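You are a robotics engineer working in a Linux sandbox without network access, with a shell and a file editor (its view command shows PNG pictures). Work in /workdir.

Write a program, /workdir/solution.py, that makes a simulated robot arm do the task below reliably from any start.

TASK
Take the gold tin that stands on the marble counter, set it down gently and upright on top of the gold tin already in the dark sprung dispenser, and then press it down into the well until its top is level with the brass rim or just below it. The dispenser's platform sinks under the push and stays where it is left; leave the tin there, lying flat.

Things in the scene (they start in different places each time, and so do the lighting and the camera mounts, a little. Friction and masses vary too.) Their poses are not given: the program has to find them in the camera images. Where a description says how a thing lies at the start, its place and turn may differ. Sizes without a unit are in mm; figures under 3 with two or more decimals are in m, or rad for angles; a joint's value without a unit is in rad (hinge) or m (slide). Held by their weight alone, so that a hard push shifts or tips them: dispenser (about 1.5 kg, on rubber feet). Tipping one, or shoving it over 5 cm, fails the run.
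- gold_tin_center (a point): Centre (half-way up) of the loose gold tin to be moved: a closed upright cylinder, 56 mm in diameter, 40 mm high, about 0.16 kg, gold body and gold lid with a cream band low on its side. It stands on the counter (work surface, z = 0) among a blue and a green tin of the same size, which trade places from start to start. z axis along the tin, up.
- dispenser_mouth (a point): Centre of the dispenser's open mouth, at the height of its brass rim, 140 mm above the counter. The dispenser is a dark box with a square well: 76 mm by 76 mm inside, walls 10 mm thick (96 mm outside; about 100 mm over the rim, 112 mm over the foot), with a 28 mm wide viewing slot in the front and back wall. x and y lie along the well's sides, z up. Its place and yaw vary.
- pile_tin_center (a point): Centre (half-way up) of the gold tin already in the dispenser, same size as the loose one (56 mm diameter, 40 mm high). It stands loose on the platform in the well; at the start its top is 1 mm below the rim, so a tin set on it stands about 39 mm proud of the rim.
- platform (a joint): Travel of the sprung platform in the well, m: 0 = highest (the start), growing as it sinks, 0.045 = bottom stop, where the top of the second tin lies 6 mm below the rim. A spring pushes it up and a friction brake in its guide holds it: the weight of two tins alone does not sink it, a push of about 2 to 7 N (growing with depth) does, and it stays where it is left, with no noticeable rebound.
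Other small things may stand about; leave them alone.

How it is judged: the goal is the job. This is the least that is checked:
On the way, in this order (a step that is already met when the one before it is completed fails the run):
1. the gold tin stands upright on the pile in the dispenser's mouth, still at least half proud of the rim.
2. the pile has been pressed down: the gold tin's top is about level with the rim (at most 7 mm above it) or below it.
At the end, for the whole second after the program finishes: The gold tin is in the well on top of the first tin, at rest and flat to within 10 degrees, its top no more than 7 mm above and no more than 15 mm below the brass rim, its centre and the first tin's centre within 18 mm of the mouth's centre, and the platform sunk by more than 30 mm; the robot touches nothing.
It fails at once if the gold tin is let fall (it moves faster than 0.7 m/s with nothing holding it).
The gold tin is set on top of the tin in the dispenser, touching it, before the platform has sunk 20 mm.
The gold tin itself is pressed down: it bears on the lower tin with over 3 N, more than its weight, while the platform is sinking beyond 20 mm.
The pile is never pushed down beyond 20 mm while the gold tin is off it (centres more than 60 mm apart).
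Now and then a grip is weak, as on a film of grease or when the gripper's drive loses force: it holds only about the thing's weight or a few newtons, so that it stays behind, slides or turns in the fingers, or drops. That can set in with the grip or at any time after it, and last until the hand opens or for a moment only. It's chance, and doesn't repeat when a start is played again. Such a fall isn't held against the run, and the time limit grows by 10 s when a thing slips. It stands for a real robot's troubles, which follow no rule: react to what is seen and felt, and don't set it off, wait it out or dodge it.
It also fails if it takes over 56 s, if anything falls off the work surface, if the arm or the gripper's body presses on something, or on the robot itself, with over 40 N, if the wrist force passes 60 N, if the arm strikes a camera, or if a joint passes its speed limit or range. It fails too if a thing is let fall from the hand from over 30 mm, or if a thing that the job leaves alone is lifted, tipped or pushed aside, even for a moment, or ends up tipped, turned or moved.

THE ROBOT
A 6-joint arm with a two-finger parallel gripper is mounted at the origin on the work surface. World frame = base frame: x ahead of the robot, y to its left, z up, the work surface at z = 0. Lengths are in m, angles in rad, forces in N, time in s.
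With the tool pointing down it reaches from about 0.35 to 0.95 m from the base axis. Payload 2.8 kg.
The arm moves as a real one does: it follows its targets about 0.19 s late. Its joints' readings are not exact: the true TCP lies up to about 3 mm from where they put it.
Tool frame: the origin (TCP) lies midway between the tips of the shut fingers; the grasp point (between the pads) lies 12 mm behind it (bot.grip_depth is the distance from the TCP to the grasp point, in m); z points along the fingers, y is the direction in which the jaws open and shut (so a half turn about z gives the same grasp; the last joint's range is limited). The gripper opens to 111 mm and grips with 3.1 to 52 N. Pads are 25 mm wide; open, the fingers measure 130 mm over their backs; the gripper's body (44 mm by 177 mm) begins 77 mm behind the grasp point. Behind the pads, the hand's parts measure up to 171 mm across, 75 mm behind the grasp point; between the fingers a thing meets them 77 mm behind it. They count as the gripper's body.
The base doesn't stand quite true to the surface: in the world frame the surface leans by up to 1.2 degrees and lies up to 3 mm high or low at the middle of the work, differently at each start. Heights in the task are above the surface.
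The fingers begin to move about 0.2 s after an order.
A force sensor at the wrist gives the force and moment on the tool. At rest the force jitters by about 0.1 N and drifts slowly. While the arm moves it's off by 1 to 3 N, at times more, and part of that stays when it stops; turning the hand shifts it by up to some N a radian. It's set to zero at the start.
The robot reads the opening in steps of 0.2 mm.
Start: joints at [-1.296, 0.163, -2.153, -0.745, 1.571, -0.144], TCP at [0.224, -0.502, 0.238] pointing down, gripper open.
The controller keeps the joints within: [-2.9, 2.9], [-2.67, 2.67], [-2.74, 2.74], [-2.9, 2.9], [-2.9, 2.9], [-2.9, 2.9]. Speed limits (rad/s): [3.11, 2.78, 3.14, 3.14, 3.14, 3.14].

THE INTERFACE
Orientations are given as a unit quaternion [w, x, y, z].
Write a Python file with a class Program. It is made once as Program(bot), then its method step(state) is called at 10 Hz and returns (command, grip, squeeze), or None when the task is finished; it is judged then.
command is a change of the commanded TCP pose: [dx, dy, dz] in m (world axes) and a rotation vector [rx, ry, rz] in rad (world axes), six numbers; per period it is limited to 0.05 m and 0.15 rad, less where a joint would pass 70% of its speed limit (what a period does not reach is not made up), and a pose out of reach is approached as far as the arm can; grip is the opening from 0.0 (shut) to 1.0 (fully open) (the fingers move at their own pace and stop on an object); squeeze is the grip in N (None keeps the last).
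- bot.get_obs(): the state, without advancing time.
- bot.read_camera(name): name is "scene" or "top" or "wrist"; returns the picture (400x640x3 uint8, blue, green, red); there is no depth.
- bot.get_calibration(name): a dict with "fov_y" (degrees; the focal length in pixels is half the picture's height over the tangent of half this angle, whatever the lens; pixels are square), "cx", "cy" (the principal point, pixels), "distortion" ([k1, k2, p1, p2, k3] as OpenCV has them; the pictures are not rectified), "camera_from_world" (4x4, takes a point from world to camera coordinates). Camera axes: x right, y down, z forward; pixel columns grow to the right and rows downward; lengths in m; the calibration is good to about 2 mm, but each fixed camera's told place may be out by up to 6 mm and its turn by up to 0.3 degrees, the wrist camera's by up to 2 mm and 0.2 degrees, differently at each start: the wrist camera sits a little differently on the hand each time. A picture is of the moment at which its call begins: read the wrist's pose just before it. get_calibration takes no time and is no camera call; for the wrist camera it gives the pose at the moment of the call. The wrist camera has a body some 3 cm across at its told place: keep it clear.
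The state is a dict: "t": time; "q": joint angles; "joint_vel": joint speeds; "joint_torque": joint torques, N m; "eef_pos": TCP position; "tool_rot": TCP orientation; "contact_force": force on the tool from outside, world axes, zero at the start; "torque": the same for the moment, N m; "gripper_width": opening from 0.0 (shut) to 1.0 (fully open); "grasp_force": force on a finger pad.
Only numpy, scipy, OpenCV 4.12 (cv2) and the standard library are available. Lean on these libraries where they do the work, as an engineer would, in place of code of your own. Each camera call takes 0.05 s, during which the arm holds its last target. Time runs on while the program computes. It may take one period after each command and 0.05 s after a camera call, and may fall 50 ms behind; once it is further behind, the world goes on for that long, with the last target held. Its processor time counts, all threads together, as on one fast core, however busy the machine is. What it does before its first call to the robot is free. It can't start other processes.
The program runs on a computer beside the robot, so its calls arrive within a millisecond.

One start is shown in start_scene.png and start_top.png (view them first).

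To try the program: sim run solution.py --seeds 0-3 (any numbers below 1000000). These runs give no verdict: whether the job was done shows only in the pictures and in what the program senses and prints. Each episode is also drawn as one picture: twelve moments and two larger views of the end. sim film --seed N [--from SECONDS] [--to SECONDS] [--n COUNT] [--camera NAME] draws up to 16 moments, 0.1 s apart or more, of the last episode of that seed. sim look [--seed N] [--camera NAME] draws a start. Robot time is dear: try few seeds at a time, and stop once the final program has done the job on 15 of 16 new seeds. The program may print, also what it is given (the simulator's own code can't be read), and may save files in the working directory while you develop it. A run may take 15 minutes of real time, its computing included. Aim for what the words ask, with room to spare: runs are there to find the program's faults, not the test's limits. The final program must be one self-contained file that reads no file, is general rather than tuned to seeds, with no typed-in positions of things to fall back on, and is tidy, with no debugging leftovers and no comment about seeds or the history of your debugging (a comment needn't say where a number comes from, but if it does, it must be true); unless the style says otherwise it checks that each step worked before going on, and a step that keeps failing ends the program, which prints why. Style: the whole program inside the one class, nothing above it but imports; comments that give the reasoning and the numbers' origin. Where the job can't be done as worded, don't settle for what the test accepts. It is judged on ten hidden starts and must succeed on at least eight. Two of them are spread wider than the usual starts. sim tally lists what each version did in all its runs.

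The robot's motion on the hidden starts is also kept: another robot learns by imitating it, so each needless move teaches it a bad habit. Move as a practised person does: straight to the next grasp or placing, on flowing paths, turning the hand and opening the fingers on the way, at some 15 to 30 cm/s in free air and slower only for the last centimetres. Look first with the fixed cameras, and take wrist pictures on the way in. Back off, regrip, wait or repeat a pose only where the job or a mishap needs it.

View /workdir/start_scene.png

View /workdir/start_top.png

```bash
cd /workdir; ls -la; sim --help; sim run --help; sim look --help; sim film --help; python3 -V; nproc
```

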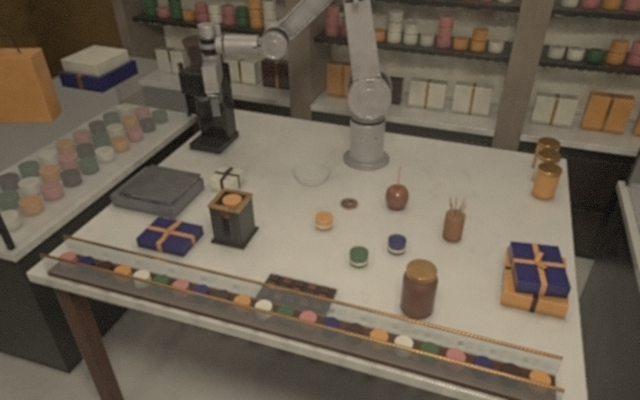

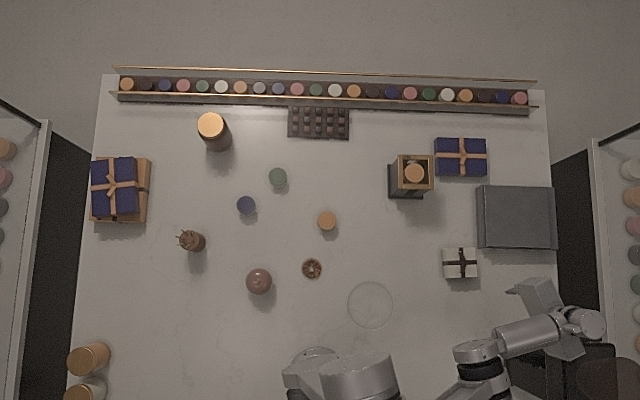

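```text
total 696
drwxr-xr-x  3 agent agent   4096 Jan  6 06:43 .
drwxr-xr-x 23 root  root    4096 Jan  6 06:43 ..
drwxr-xr-x  2 agent agent   4096 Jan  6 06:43 pics
-rw-r--r--  1 agent agent 340419 Jan  1  1970 start_scene.png
-rw-r--r--  1 agent agent 353801 Jan  1  1970 start_top.png
usage: sim [-h] {run,look,film,tally} ...

positional arguments:
  {run,look,film,tally}

options:
  -h, --help            show this help message and exit
usage: sim run [-h] [--seeds SEEDS] [--film] program

positional arguments:
  program

options:
  -h, --help     show this help message and exit
  --seeds SEEDS
  --film
usage: sim look [-h] [--seed SEED] [--camera CAMERA]

options:
  -h, --help       show this help message and exit
  --seed SEED
  --camera CAMERA
usage: sim film [-h] [--seed SEED] [--from START] [--to STOP] [--n N]
                [--camera CAMERA]

options:
  -h, --help       show this help message and exit
  --seed SEED
  --from START
  --to STOP
  --n N
  --camera CAMERA
Python 3.13.15
4
```

```bash
cd /workdir; for s in 0 1 2 3 4 5; do sim look --seed $s --camera top; done; sim look --seed 0 --camera wrist;  sim look --seed 0; ls -la pics; python3 -c "import cv2,scipy;print(cv2.__version__)"
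```

```text
picture: /workdir/pics/look_1.png
picture: /workdir/pics/look_2.png
picture: /workdir/pics/look_3.png
picture: /workdir/pics/look_4.png
picture: /workdir/pics/look_5.png
picture: /workdir/pics/look_6.png
picture: /workdir/pics/look_7.png
picture: /workdir/pics/look_8.png
total 2792
drwxr-xr-x 2 agent agent   4096 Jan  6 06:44 .
drwxr-xr-x 3 agent agent   4096 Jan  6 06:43 ..
-rw-r--r-- 1 agent agent 361566 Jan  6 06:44 look_1.png
-rw-r--r-- 1 agent agent 366889 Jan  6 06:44 look_2.png
-rw-r--r-- 1 agent agent 364874 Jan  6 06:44 look_3.png
-rw-r--r-- 1 agent agent 363860 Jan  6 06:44 look_4.png
-rw-r--r-- 1 agent agent 364625 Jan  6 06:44 look_5.png
-rw-r--r-- 1 agent agent 365536 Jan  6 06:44 look_6.png
-rw-r--r-- 1 agent agent 305693 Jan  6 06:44 look_7.png
-rw-r--r-- 1 agent agent 338240 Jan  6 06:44 look_8.png
4.12.0
```

```bash
cd /workdir; python3 -c "
import cv2,numpy as np
im=[cv2.imread(f'pics/look_{i}.png') for i in range(1,9)]
print([i.shape for i in im])
cv2.imwrite('m.png',np.vstack([np.hstack(im[i:i+2]) for i in range(0,8,2)]))"
```

View /workdir/m.png

```text
[(400, 640, 3), (400, 640, 3), (400, 640, 3), (400, 640, 3), (400, 640, 3), (400, 640, 3), (400, 640, 3), (400, 640, 3)]
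```

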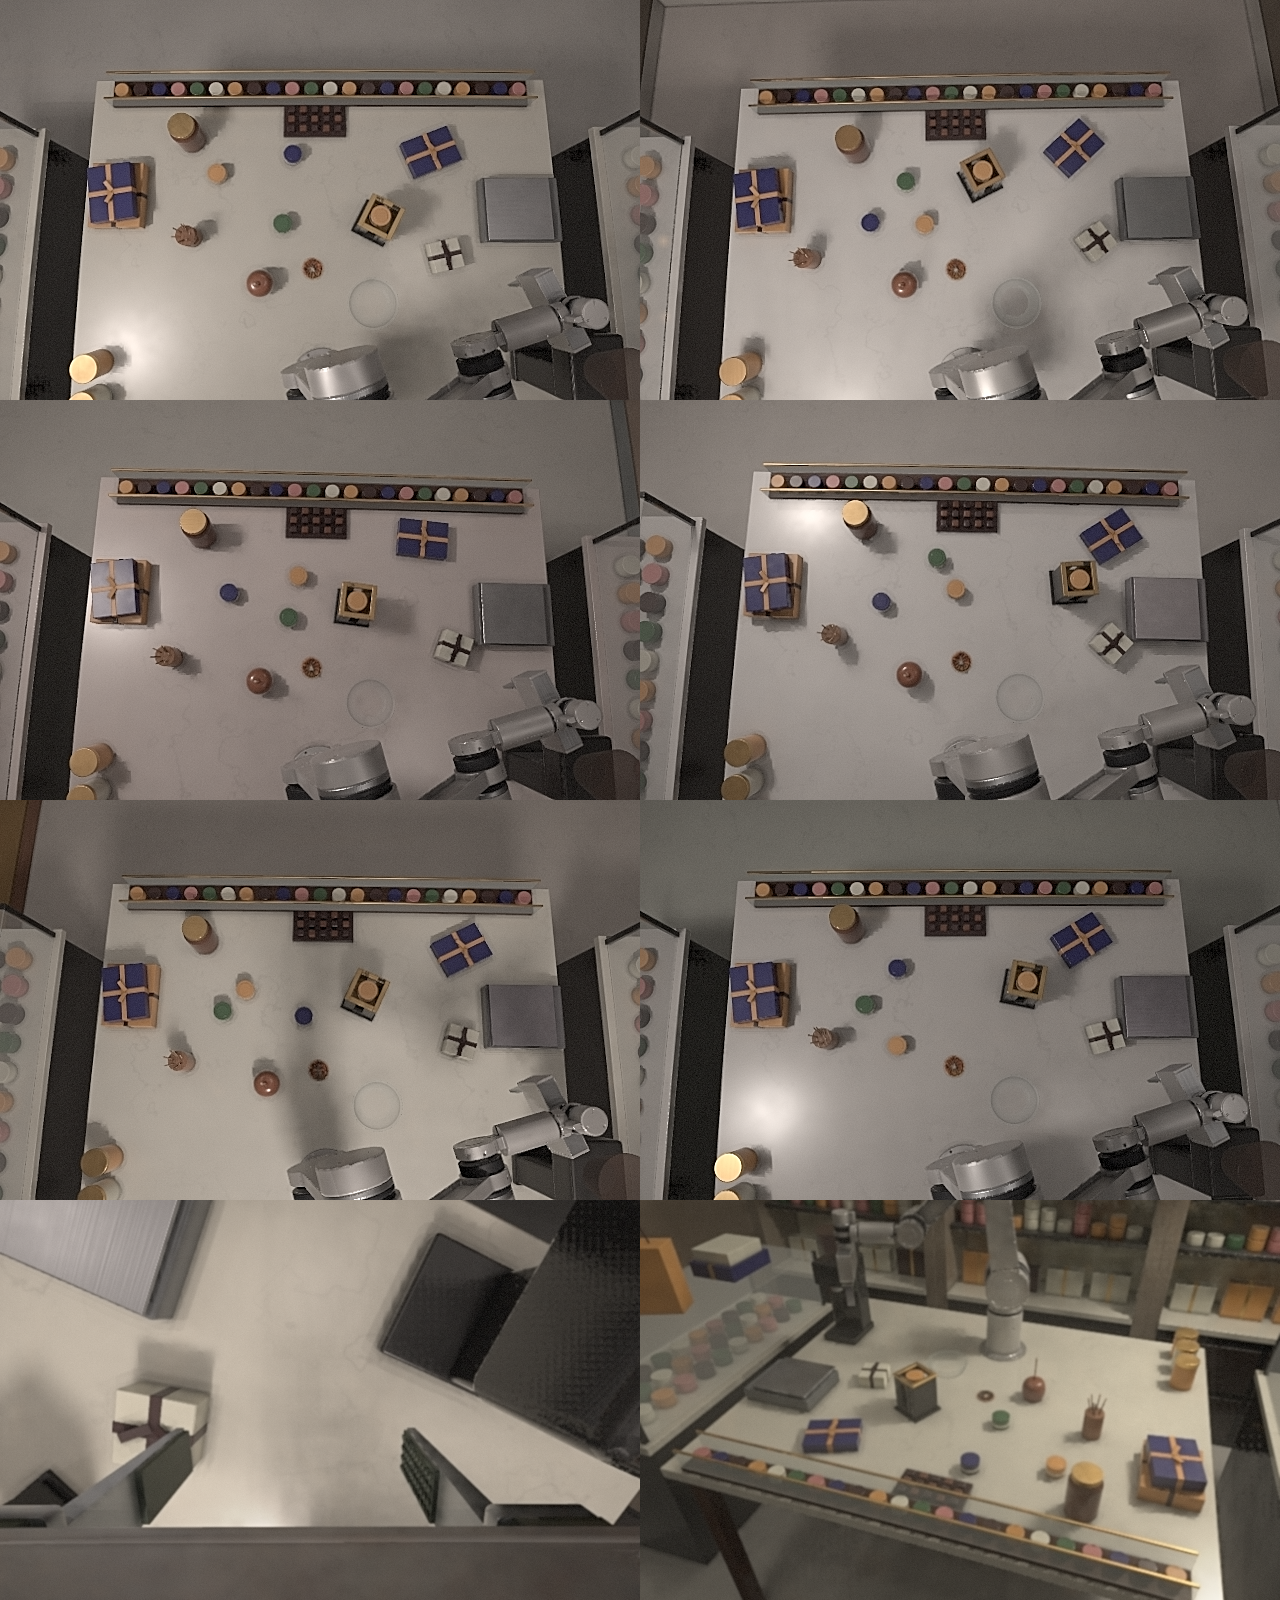

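```bash
cd /workdir; mkdir -p data; cat > cap.py <<'E'
import numpy as np, pickle, os, time
class Program:
    def __init__(s,bot):
        s.bot=bot
    def step(s,st):
        d={'st':st,'gd':s.bot.grip_depth}
        for n in ('top','scene','wrist'):
            d[n]=(s.bot.read_camera(n),s.bot.get_calibration(n))
        k=len(os.listdir('/workdir/data'))
        fn='/workdir/data/c_%.6f.pkl'%d['top'][1]['camera_from_world'][0][3]
        pickle.dump(d,open(fn,'wb'))
        print(fn)
        return None
E
time sim run cap.py --seeds 0-11; ls data; python3 -c "
import pickle,glob,numpy as np
np.set_printoptions(precision=4,suppress=True)
d=pickle.load(open(glob.glob('data/*')[0],'rb'))
print(d['st'],d['gd'])
for n in ('top','scene','wrist'): print(d[n][1], np.linalg.inv(d[n][1]['camera_from_world']))"
```

```text
seed 0: ran (1.45 s)
  peaks (forces smoothed over 0.04 s; joint_speed as a share of its limit): {'wrist_N': 0.02, 'joint_speed': 0.0}
  printed:
    /workdir/data/c_0.031149.pkl
seed 1: ran (1.45 s)
  peaks (forces smoothed over 0.04 s; joint_speed as a share of its limit): {'wrist_N': 0.02, 'joint_speed': 0.0}
  printed:
    /workdir/data/c_0.053751.pkl
seed 2: ran (1.45 s)
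  peaks (forces smoothed over 0.04 s; joint_speed as a share of its limit): {'wrist_N': 0.03, 'joint_speed': 0.0}
  printed:
    /workdir/data/c_0.019278.pkl
seed 3: ran (1.45 s)
  peaks (forces smoothed over 0.04 s; joint_speed as a share of its limit): {'wrist_N': 0.02, 'joint_speed': 0.0}
  printed:
    /workdir/data/c_0.041933.pkl
seed 4: ran (1.45 s)
  peaks (forces smoothed over 0.04 s; joint_speed as a share of its limit): {'wrist_N': 0.01, 'joint_speed': 0.0}
  printed:
    /workdir/data/c_0.041618.pkl
seed 5: ran (1.45 s)
  peaks (forces smoothed over 0.04 s; joint_speed as a share of its limit): {'wrist_N': 0.02, 'joint_speed': 0.0}
  printed:
    /workdir/data/c_0.037745.pkl
seed 6: ran (1.45 s)
  peaks (forces smoothed over 0.04 s; joint_speed as a share of its limit): {'wrist_N': 0.02, 'joint_speed': 0.0}
  printed:
    /workdir/data/c_0.018213.pkl
seed 7: ran (1.45 s)
  peaks (forces smoothed over 0.04 s; joint_speed as a share of its limit): {'wrist_N': 0.03, 'joint_speed': 0.0}
  printed:
    /workdir/data/c_0.037341.pkl
seed 8: ran (1.45 s)
  peaks (forces smoothed over 0.04 s; joint_speed as a share of its limit): {'wrist_N': 0.02, 'joint_speed': 0.0}
  printed:
    /workdir/data/c_0.006054.pkl
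seed 9: ran (1.45 s)
  peaks (forces smoothed over 0.04 s; joint_speed as a share of its limit): {'wrist_N': 0.01, 'joint_speed': 0.0}
  printed:
    /workdir/data/c_0.048890.pkl
seed 10: ran (1.45 s)
  peaks (forces smoothed over 0.04 s; joint_speed as a share of its limit): {'wrist_N': 0.02, 'joint_speed': 0.0}
  printed:
    /workdir/data/c_0.011448.pkl
seed 11: ran (1.45 s)
  peaks (forces smoothed over 0.04 s; joint_speed as a share of its limit): {'wrist_N': 0.02, 'joint_speed': 0.0}
  printed:
    /workdir/data/c_0.053678.pkl
12 run
c_0.006054.pkl
c_0.011448.pkl
c_0.018213.pkl
c_0.019278.pkl
c_0.031149.pkl
c_0.037341.pkl
c_0.037745.pkl
c_0.041618.pkl
c_0.041933.pkl
c_0.048890.pkl
c_0.053678.pkl
c_0.053751.pkl
{'t': 0.0, 'q': array([-1.2964,  0.1631, -2.1539, -0.7445,  1.5708, -0.1444]), 'joint_vel': array([-0.0011,  0.0013,  0.0005,  0.0009,  0.    ,  0.0007]), 'joint_torque': array([  0.1714, -22.8544,  16.6343,  -4.3577,   0.0062,  -0.0014]), 'eef_pos': array([ 0.2235, -0.502 ,  0.2378]), 'tool_rot': array([-0.0006,  0.8386, -0.5447, -0.0006]), 'contact_force': array([0., 0., 0.]), 'torque': array([-0.0122,  0.0043,  0.0026]), 'grasp_force': 0.0, 'gripper_width': 0.9998377793799567} 0.0115
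{'fov_y': 48.85442081472697, 'cx': 312.8168384346564, 'cy': 201.0003781791775, 'distortion': array([-0.0436,  0.    ,  0.    ,  0.    ,  0.    ]), 'camera_from_world': array([[ 0.0229, -0.9993,  0.0281,  0.0061],
       [-0.9877, -0.027 , -0.1538,  0.5303],
       [ 0.1545, -0.0243, -0.9877,  1.3149],
       [ 0.    ,  0.    ,  0.    ,  1.    ]])} [[ 0.0229 -0.9877  0.1545  0.3205]
 [-0.9993 -0.027  -0.0243  0.0523]
 [ 0.0281 -0.1538 -0.9877  1.3802]
 [ 0.      0.      0.      1.    ]]
{'fov_y': 42.950363585113635, 'cx': 332.7808484955767, 'cy': 202.90448266629173, 'distortion': array([0.0422, 0.    , 0.    , 0.    , 0.    ]), 'camera_from_world': array([[-0.2959,  0.9551, -0.015 ,  0.1242],
       [ 0.535 ,  0.1527, -0.8309, -0.1744],
       [-0.7913, -0.2539, -0.5562,  2.019 ],
       [ 0.    ,  0.    ,  0.    ,  1.    ]])} [[-0.2959  0.535  -0.7913  1.7277]
 [ 0.9551  0.1527 -0.2539  0.4206]
 [-0.015  -0.8309 -0.5562  0.9799]
 [ 0.      0.      0.      1.    ]]
{'fov_y': 62.918139561731245, 'cx': 319.1218312772335, 'cy': 196.98715328842908, 'distortion': array([0.0076, 0.    , 0.    , 0.    , 0.    ]), 'camera_from_world': array([[-0.9136, -0.4067, -0.0005, -0.0138],
       [-0.3945,  0.8858,  0.2445,  0.5018],
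       [-0.099 ,  0.2235, -0.9697,  0.5383],
       [ 0.    ,  0.    ,  0.    ,  1.    ]])} [[-0.9136 -0.3945 -0.099   0.2386]
 [-0.4067  0.8858  0.2235 -0.5704]
 [-0.0005  0.2445 -0.9697  0.3992]
 [ 0.      0.      0.      1.    ]]

real	0m14.962s
user	0m0.027s
sys	0m0.005s
```

```bash
cd /workdir; i=0; for f in 031149 053751 019278 041933 041618 037745 018213 037341 006054 048890 011448 053678; do mv data/c_0.$f.pkl data/s$i.pkl; i=$((i+1)); done
cat > rect.py <<'E'
import pickle,numpy as np,cv2
def proj(c,P):
    T=c['camera_from_world'];p=P@T[:3,:3].T+T[:3,3];f=200/np.tan(np.radians(c['fov_y']/2))
    u=p[...,:2]/p[...,2:];r=(u**2).sum(-1,keepdims=True);u=u*(1+c['distortion'][0]*r)
    return u*f+[c['cx'],c['cy']]
def ortho(im,c,z,x0=.25,x1=1.0,y0=-.5,y1=.5,r=.002):
    X,Y=np.meshgrid(np.arange(x1,x0,-r),np.arange(y1,y0,-r),indexing='ij')
    uv=proj(c,np.stack([X,Y,X*0+z],-1)).astype(np.float32)
    return cv2.remap(im,uv,None,cv2.INTER_CUBIC)
if __name__=='__main__':
    o=[ortho(*pickle.load(open(f'data/s{i}.pkl','rb'))['top'],.04) for i in range(12)]
    cv2.imwrite('m.png',np.vstack([np.hstack(o[i:i+3]) for i in range(0,12,3)]))
    d=pickle.load(open(f'data/s0.pkl','rb'))
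    from scipy.spatial.transform import Rotation as R
    q=d['st']['tool_rot'];Rt=R.from_quat(q,scalar_first=True).as_matrix();W=np.linalg.inv(d['wrist'][1]['camera_from_world'])
    print(Rt,Rt.T@W[:3,:3],Rt.T@(W[:3,3]-d['st']['eef_pos']))
E
python3 rect.py
```

View /workdir/m.png

```text
[[ 4.06706185e-01 -9.13558921e-01 -4.21068175e-04]
 [-9.13557708e-01 -4.06706339e-01  1.50594868e-03]
 [-1.54702395e-03 -2.27808565e-04 -9.99998777e-01]] [[ 2.49873992e-05 -9.70029514e-01 -2.42987123e-01]
 [ 9.99999967e-01  8.66230203e-05 -2.42973732e-04]
 [ 2.56739969e-04 -2.42987108e-01  9.70029484e-01]] [ 0.06835011  0.01396468 -0.16148616]
```

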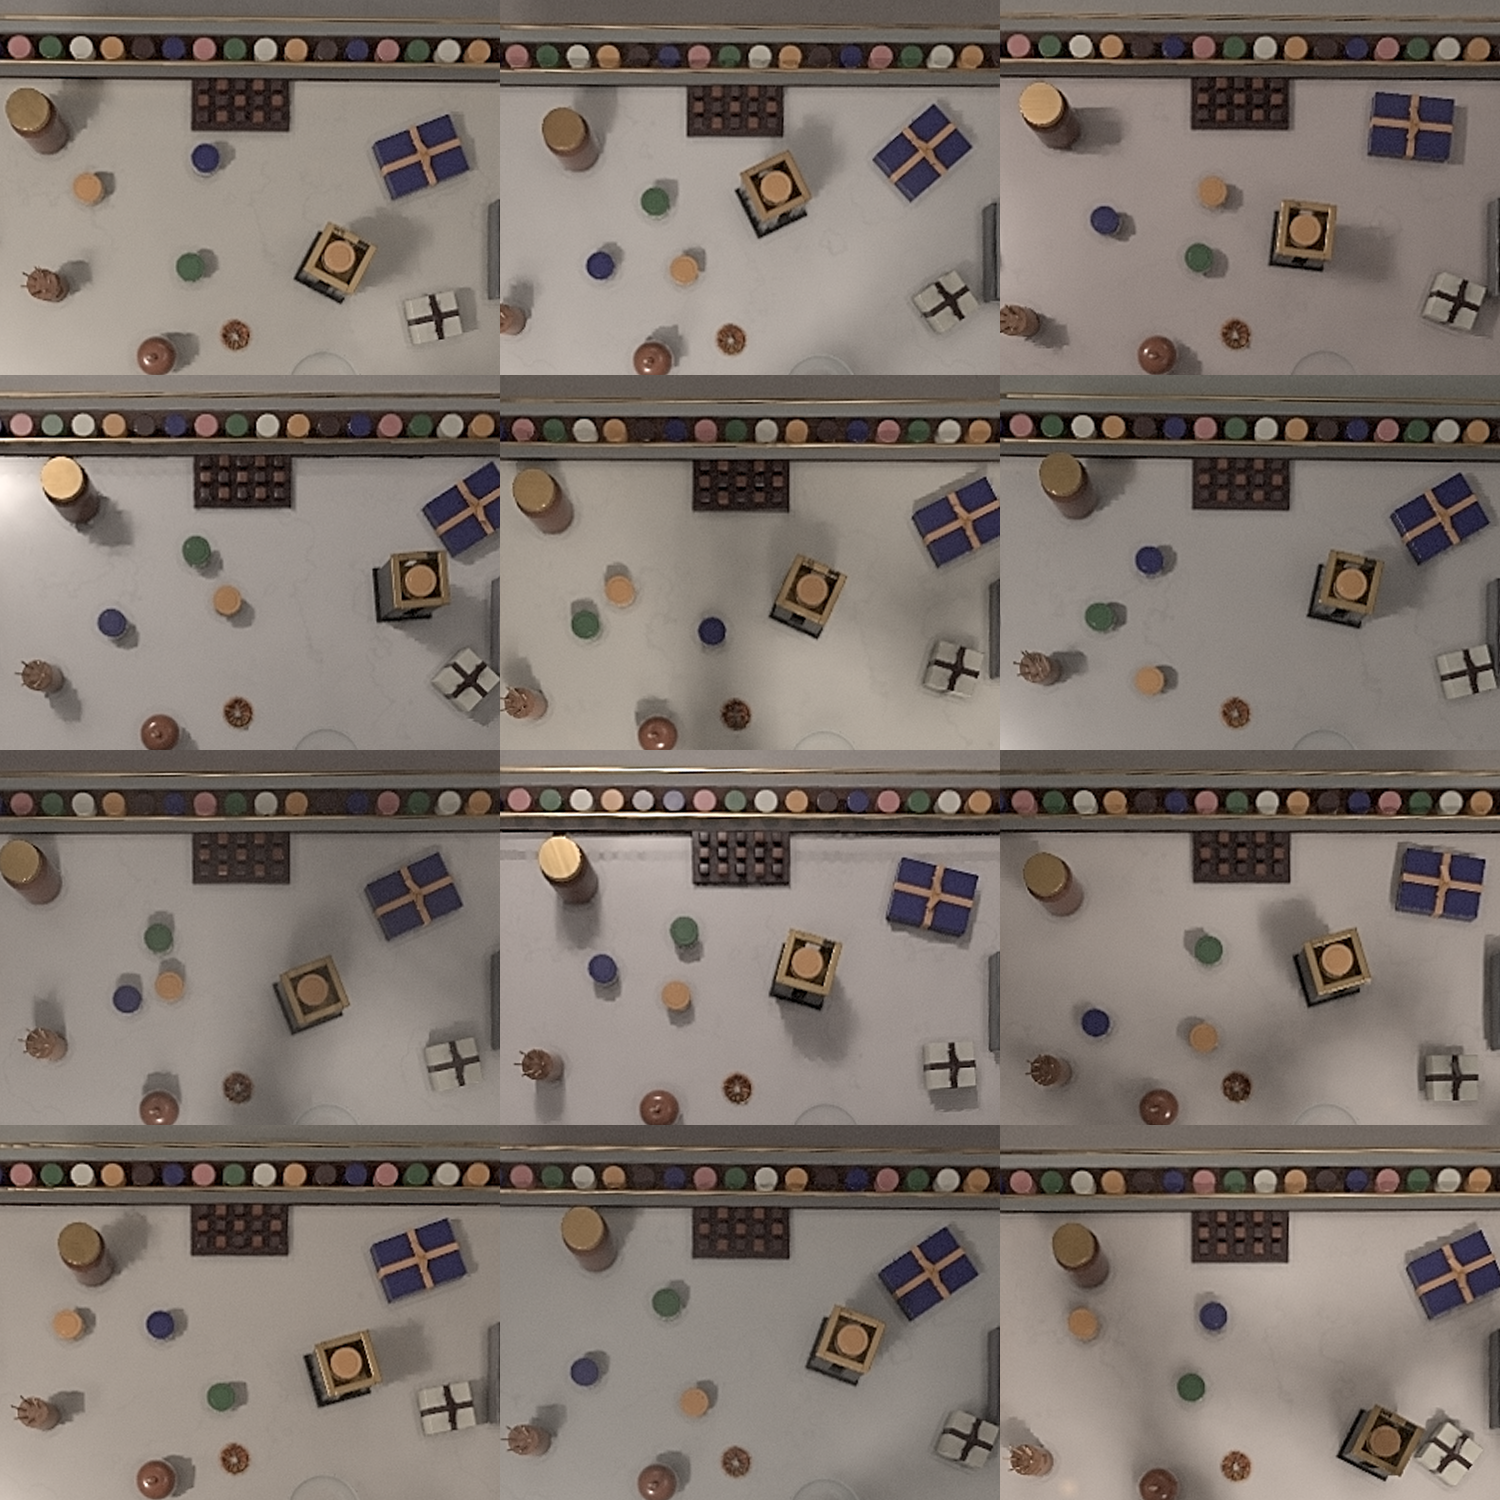

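```bash
cd /workdir; cat > z.py <<'E'
from rect import *
o=[]
for i in (0,3,6,11):
    d=pickle.load(open(f'data/s{i}.pkl','rb'))
    o.append(np.hstack([cv2.resize(d['scene'][0][140:330,160:480],None,fx=2.5,fy=2.5,interpolation=cv2.INTER_CUBIC),cv2.resize(d['top'][0][110:300,160:480],None,fx=2.5,fy=2.5,interpolation=cv2.INTER_CUBIC)]))
cv2.imwrite('m.png',np.vstack(o))
E
python3 z.py
```

View /workdir/m.png

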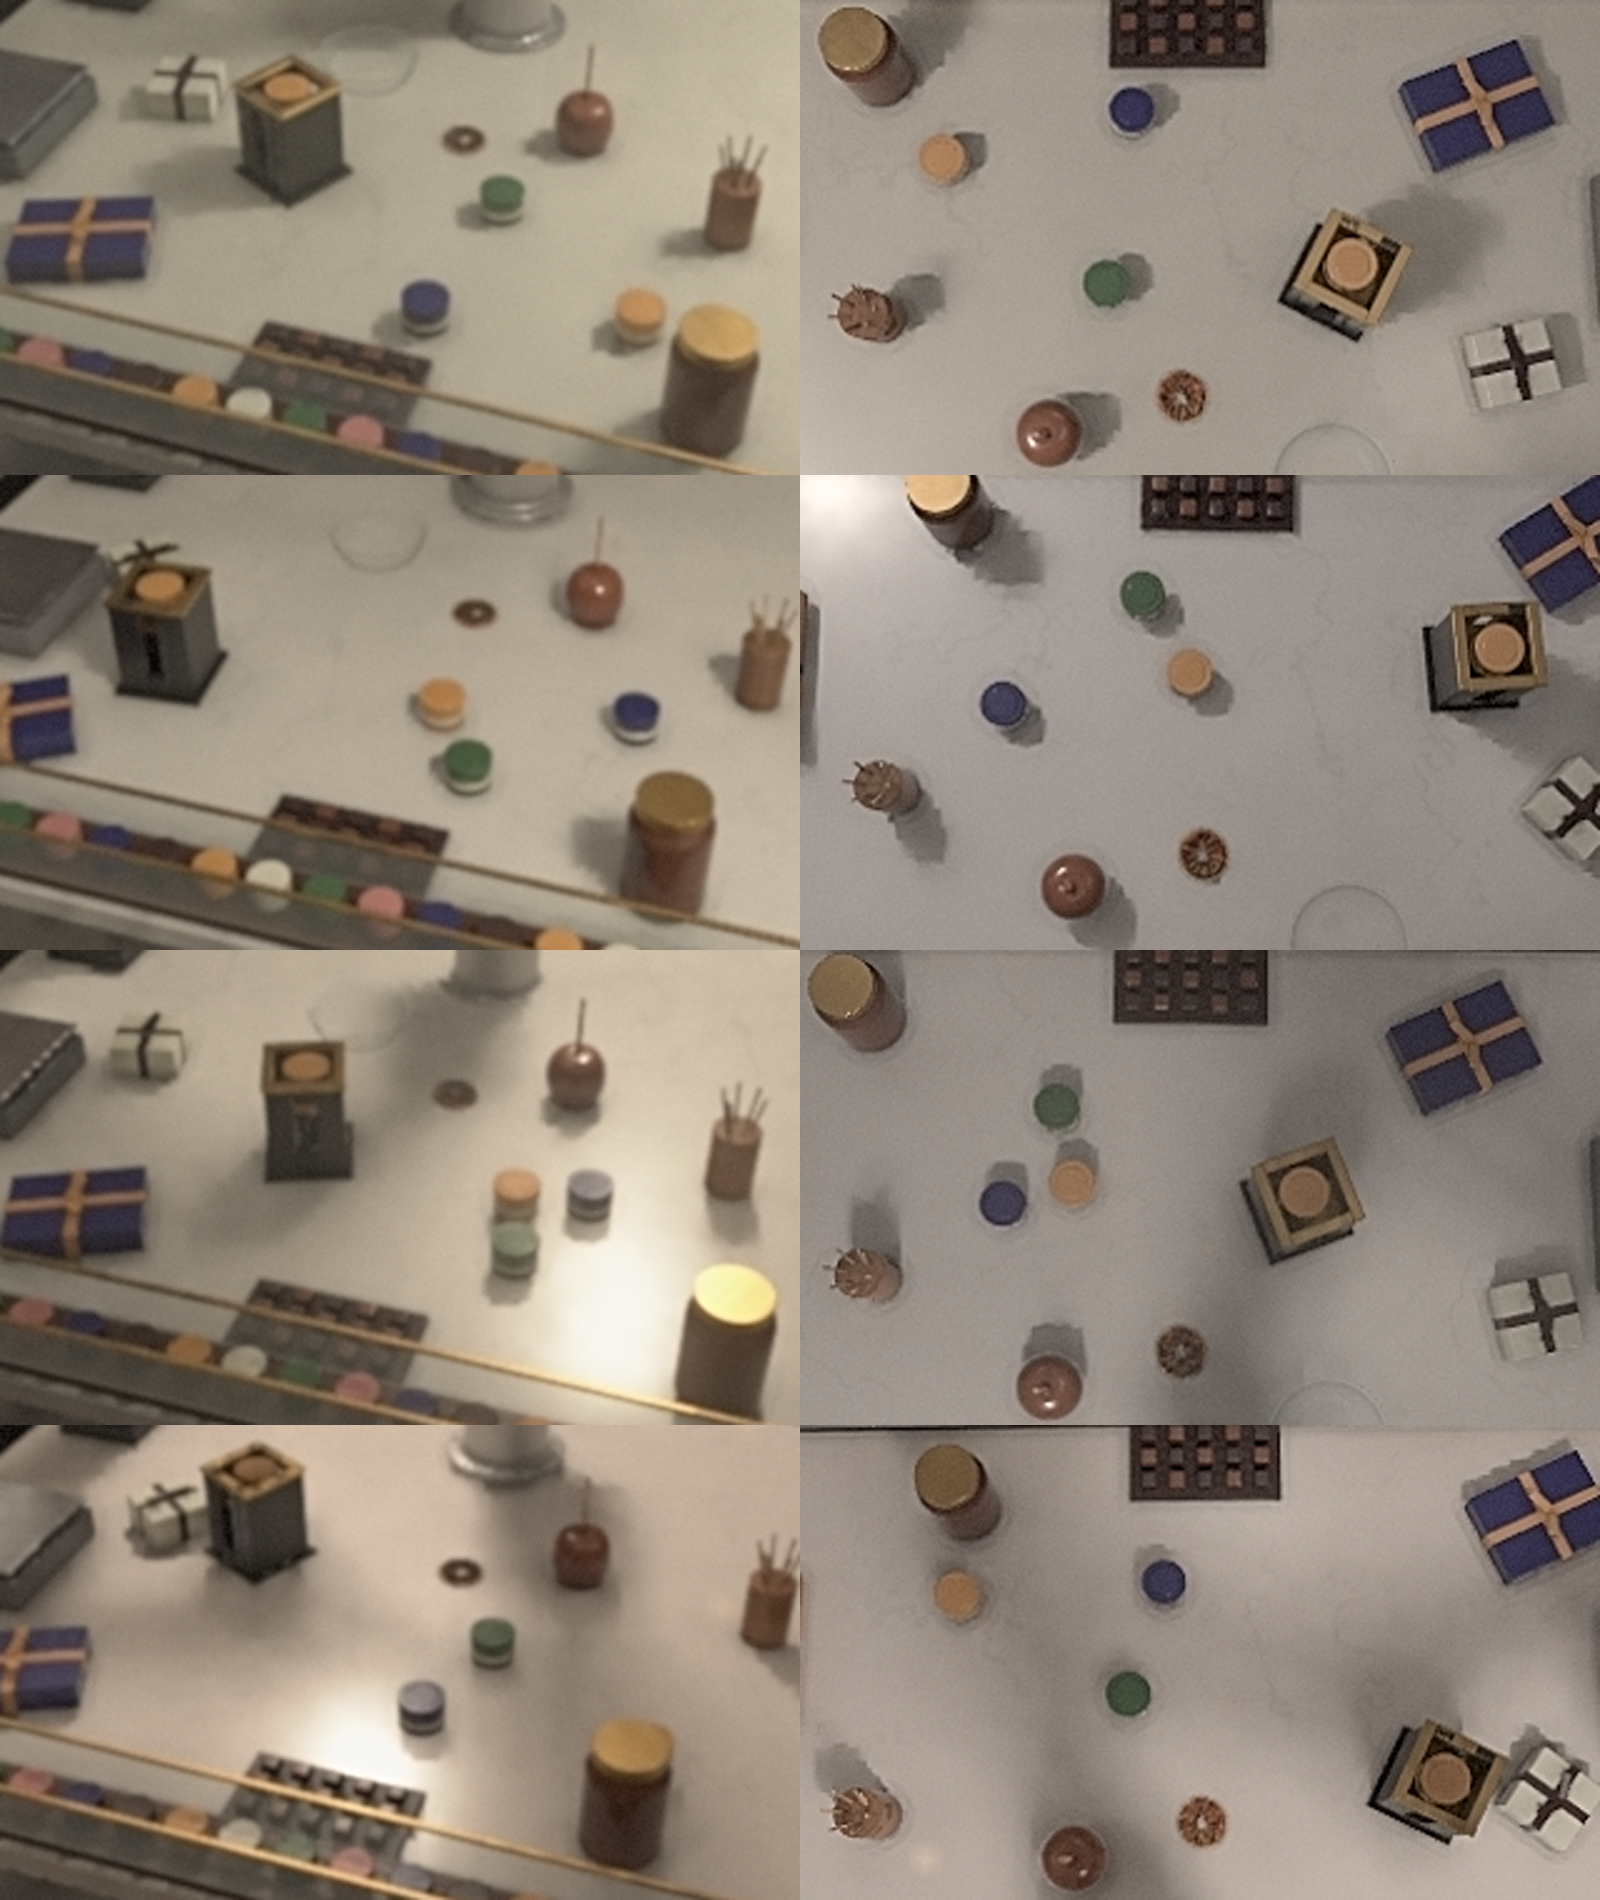

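```bash
cd /workdir; cat > z.py <<'E'
from rect import *
np.set_printoptions(precision=2,suppress=True)
tin=[(88,187),(184,269),(213,191),(227,225),(120,215),(150,305),(169,237),(176,245),(203,287),(67,199),(195,277),(83,198)]
pile=[(339,256),(275,187),(305,229),(420,205),(311,215),(351,208),(312,240),(307,213),(337,210),(346,238),(352,215),(385,317)]
jar=[(28,108),(65,128),(42,103),(62,105),(35,113),(61,97),(21,110),(58,108),(45,122),(78,118),(82,102),(74,118)]
o=[]
for i in range(12):
    d=pickle.load(open(f'data/s{i}.pkl','rb'))
    im=ortho(*d['top'],.04);L=np.log(cv2.GaussianBlur(im.astype(np.float32),(0,0),1)+4)
    L-=np.median(L[80:].reshape(-1,3),0)
    F=np.stack([L[...,2]-L[...,1],L[...,1]-L[...,0],L[...,1]],-1)
    g=lambda p:F[p[1]-5:p[1]+5,p[0]-5:p[0]+5].mean((0,1))
    print(g(tin[i]),g(pile[i]),g(jar[i]))
    if i in(0,6,11):
      r=[]
      for n in ('top','scene'):
        L=np.log(cv2.GaussianBlur(d[n][0].astype(np.float32),(0,0),1)+4);L-=np.median(L[150:300,150:500].reshape(-1,3),0)
        r.append(np.clip(np.stack([(L[...,2]-L[...,1])*300+128,(L[...,1]-L[...,0])*300+128,L[...,1]*0+128],-1),0,255).astype(np.uint8))
      o.append(np.hstack(r))
cv2.imwrite('m.png',np.vstack(o))
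E
python3 z.py
```

View /workdir/m.png

```text
[ 0.23  0.26 -0.14] [ 0.22  0.25 -0.19] [ 0.15  0.28 -0.32]
[ 0.23  0.29 -0.19] [ 0.23  0.3  -0.21] [ 0.2   0.29 -0.46]
[ 0.2   0.29 -0.11] [ 0.2   0.3  -0.14] [0.13 0.27 0.15]
[ 0.23  0.29 -0.22] [ 0.24  0.3  -0.27] [0.14 0.27 0.24]
[ 0.23  0.26 -0.13] [ 0.23  0.26 -0.29] [ 0.16  0.28 -0.25]
[ 0.22  0.28 -0.08] [ 0.23  0.31 -0.19] [ 0.16  0.32 -0.35]
[ 0.21  0.24 -0.14] [ 0.21  0.23 -0.35] [ 0.14  0.28 -0.24]
[ 0.21  0.27 -0.18] [ 0.22  0.28 -0.18] [0.12 0.27 0.24]
[ 0.22  0.29 -0.24] [ 0.21  0.28 -0.04] [ 0.14  0.31 -0.37]
[ 0.22  0.27 -0.12] [ 0.23  0.28 -0.19] [ 0.16  0.29 -0.4 ]
[ 0.22  0.24 -0.15] [ 0.24  0.28 -0.18] [ 0.17  0.28 -0.24]
[ 0.23  0.3  -0.31] [ 0.23  0.29 -0.49] [ 0.16  0.32 -0.5 ]
```

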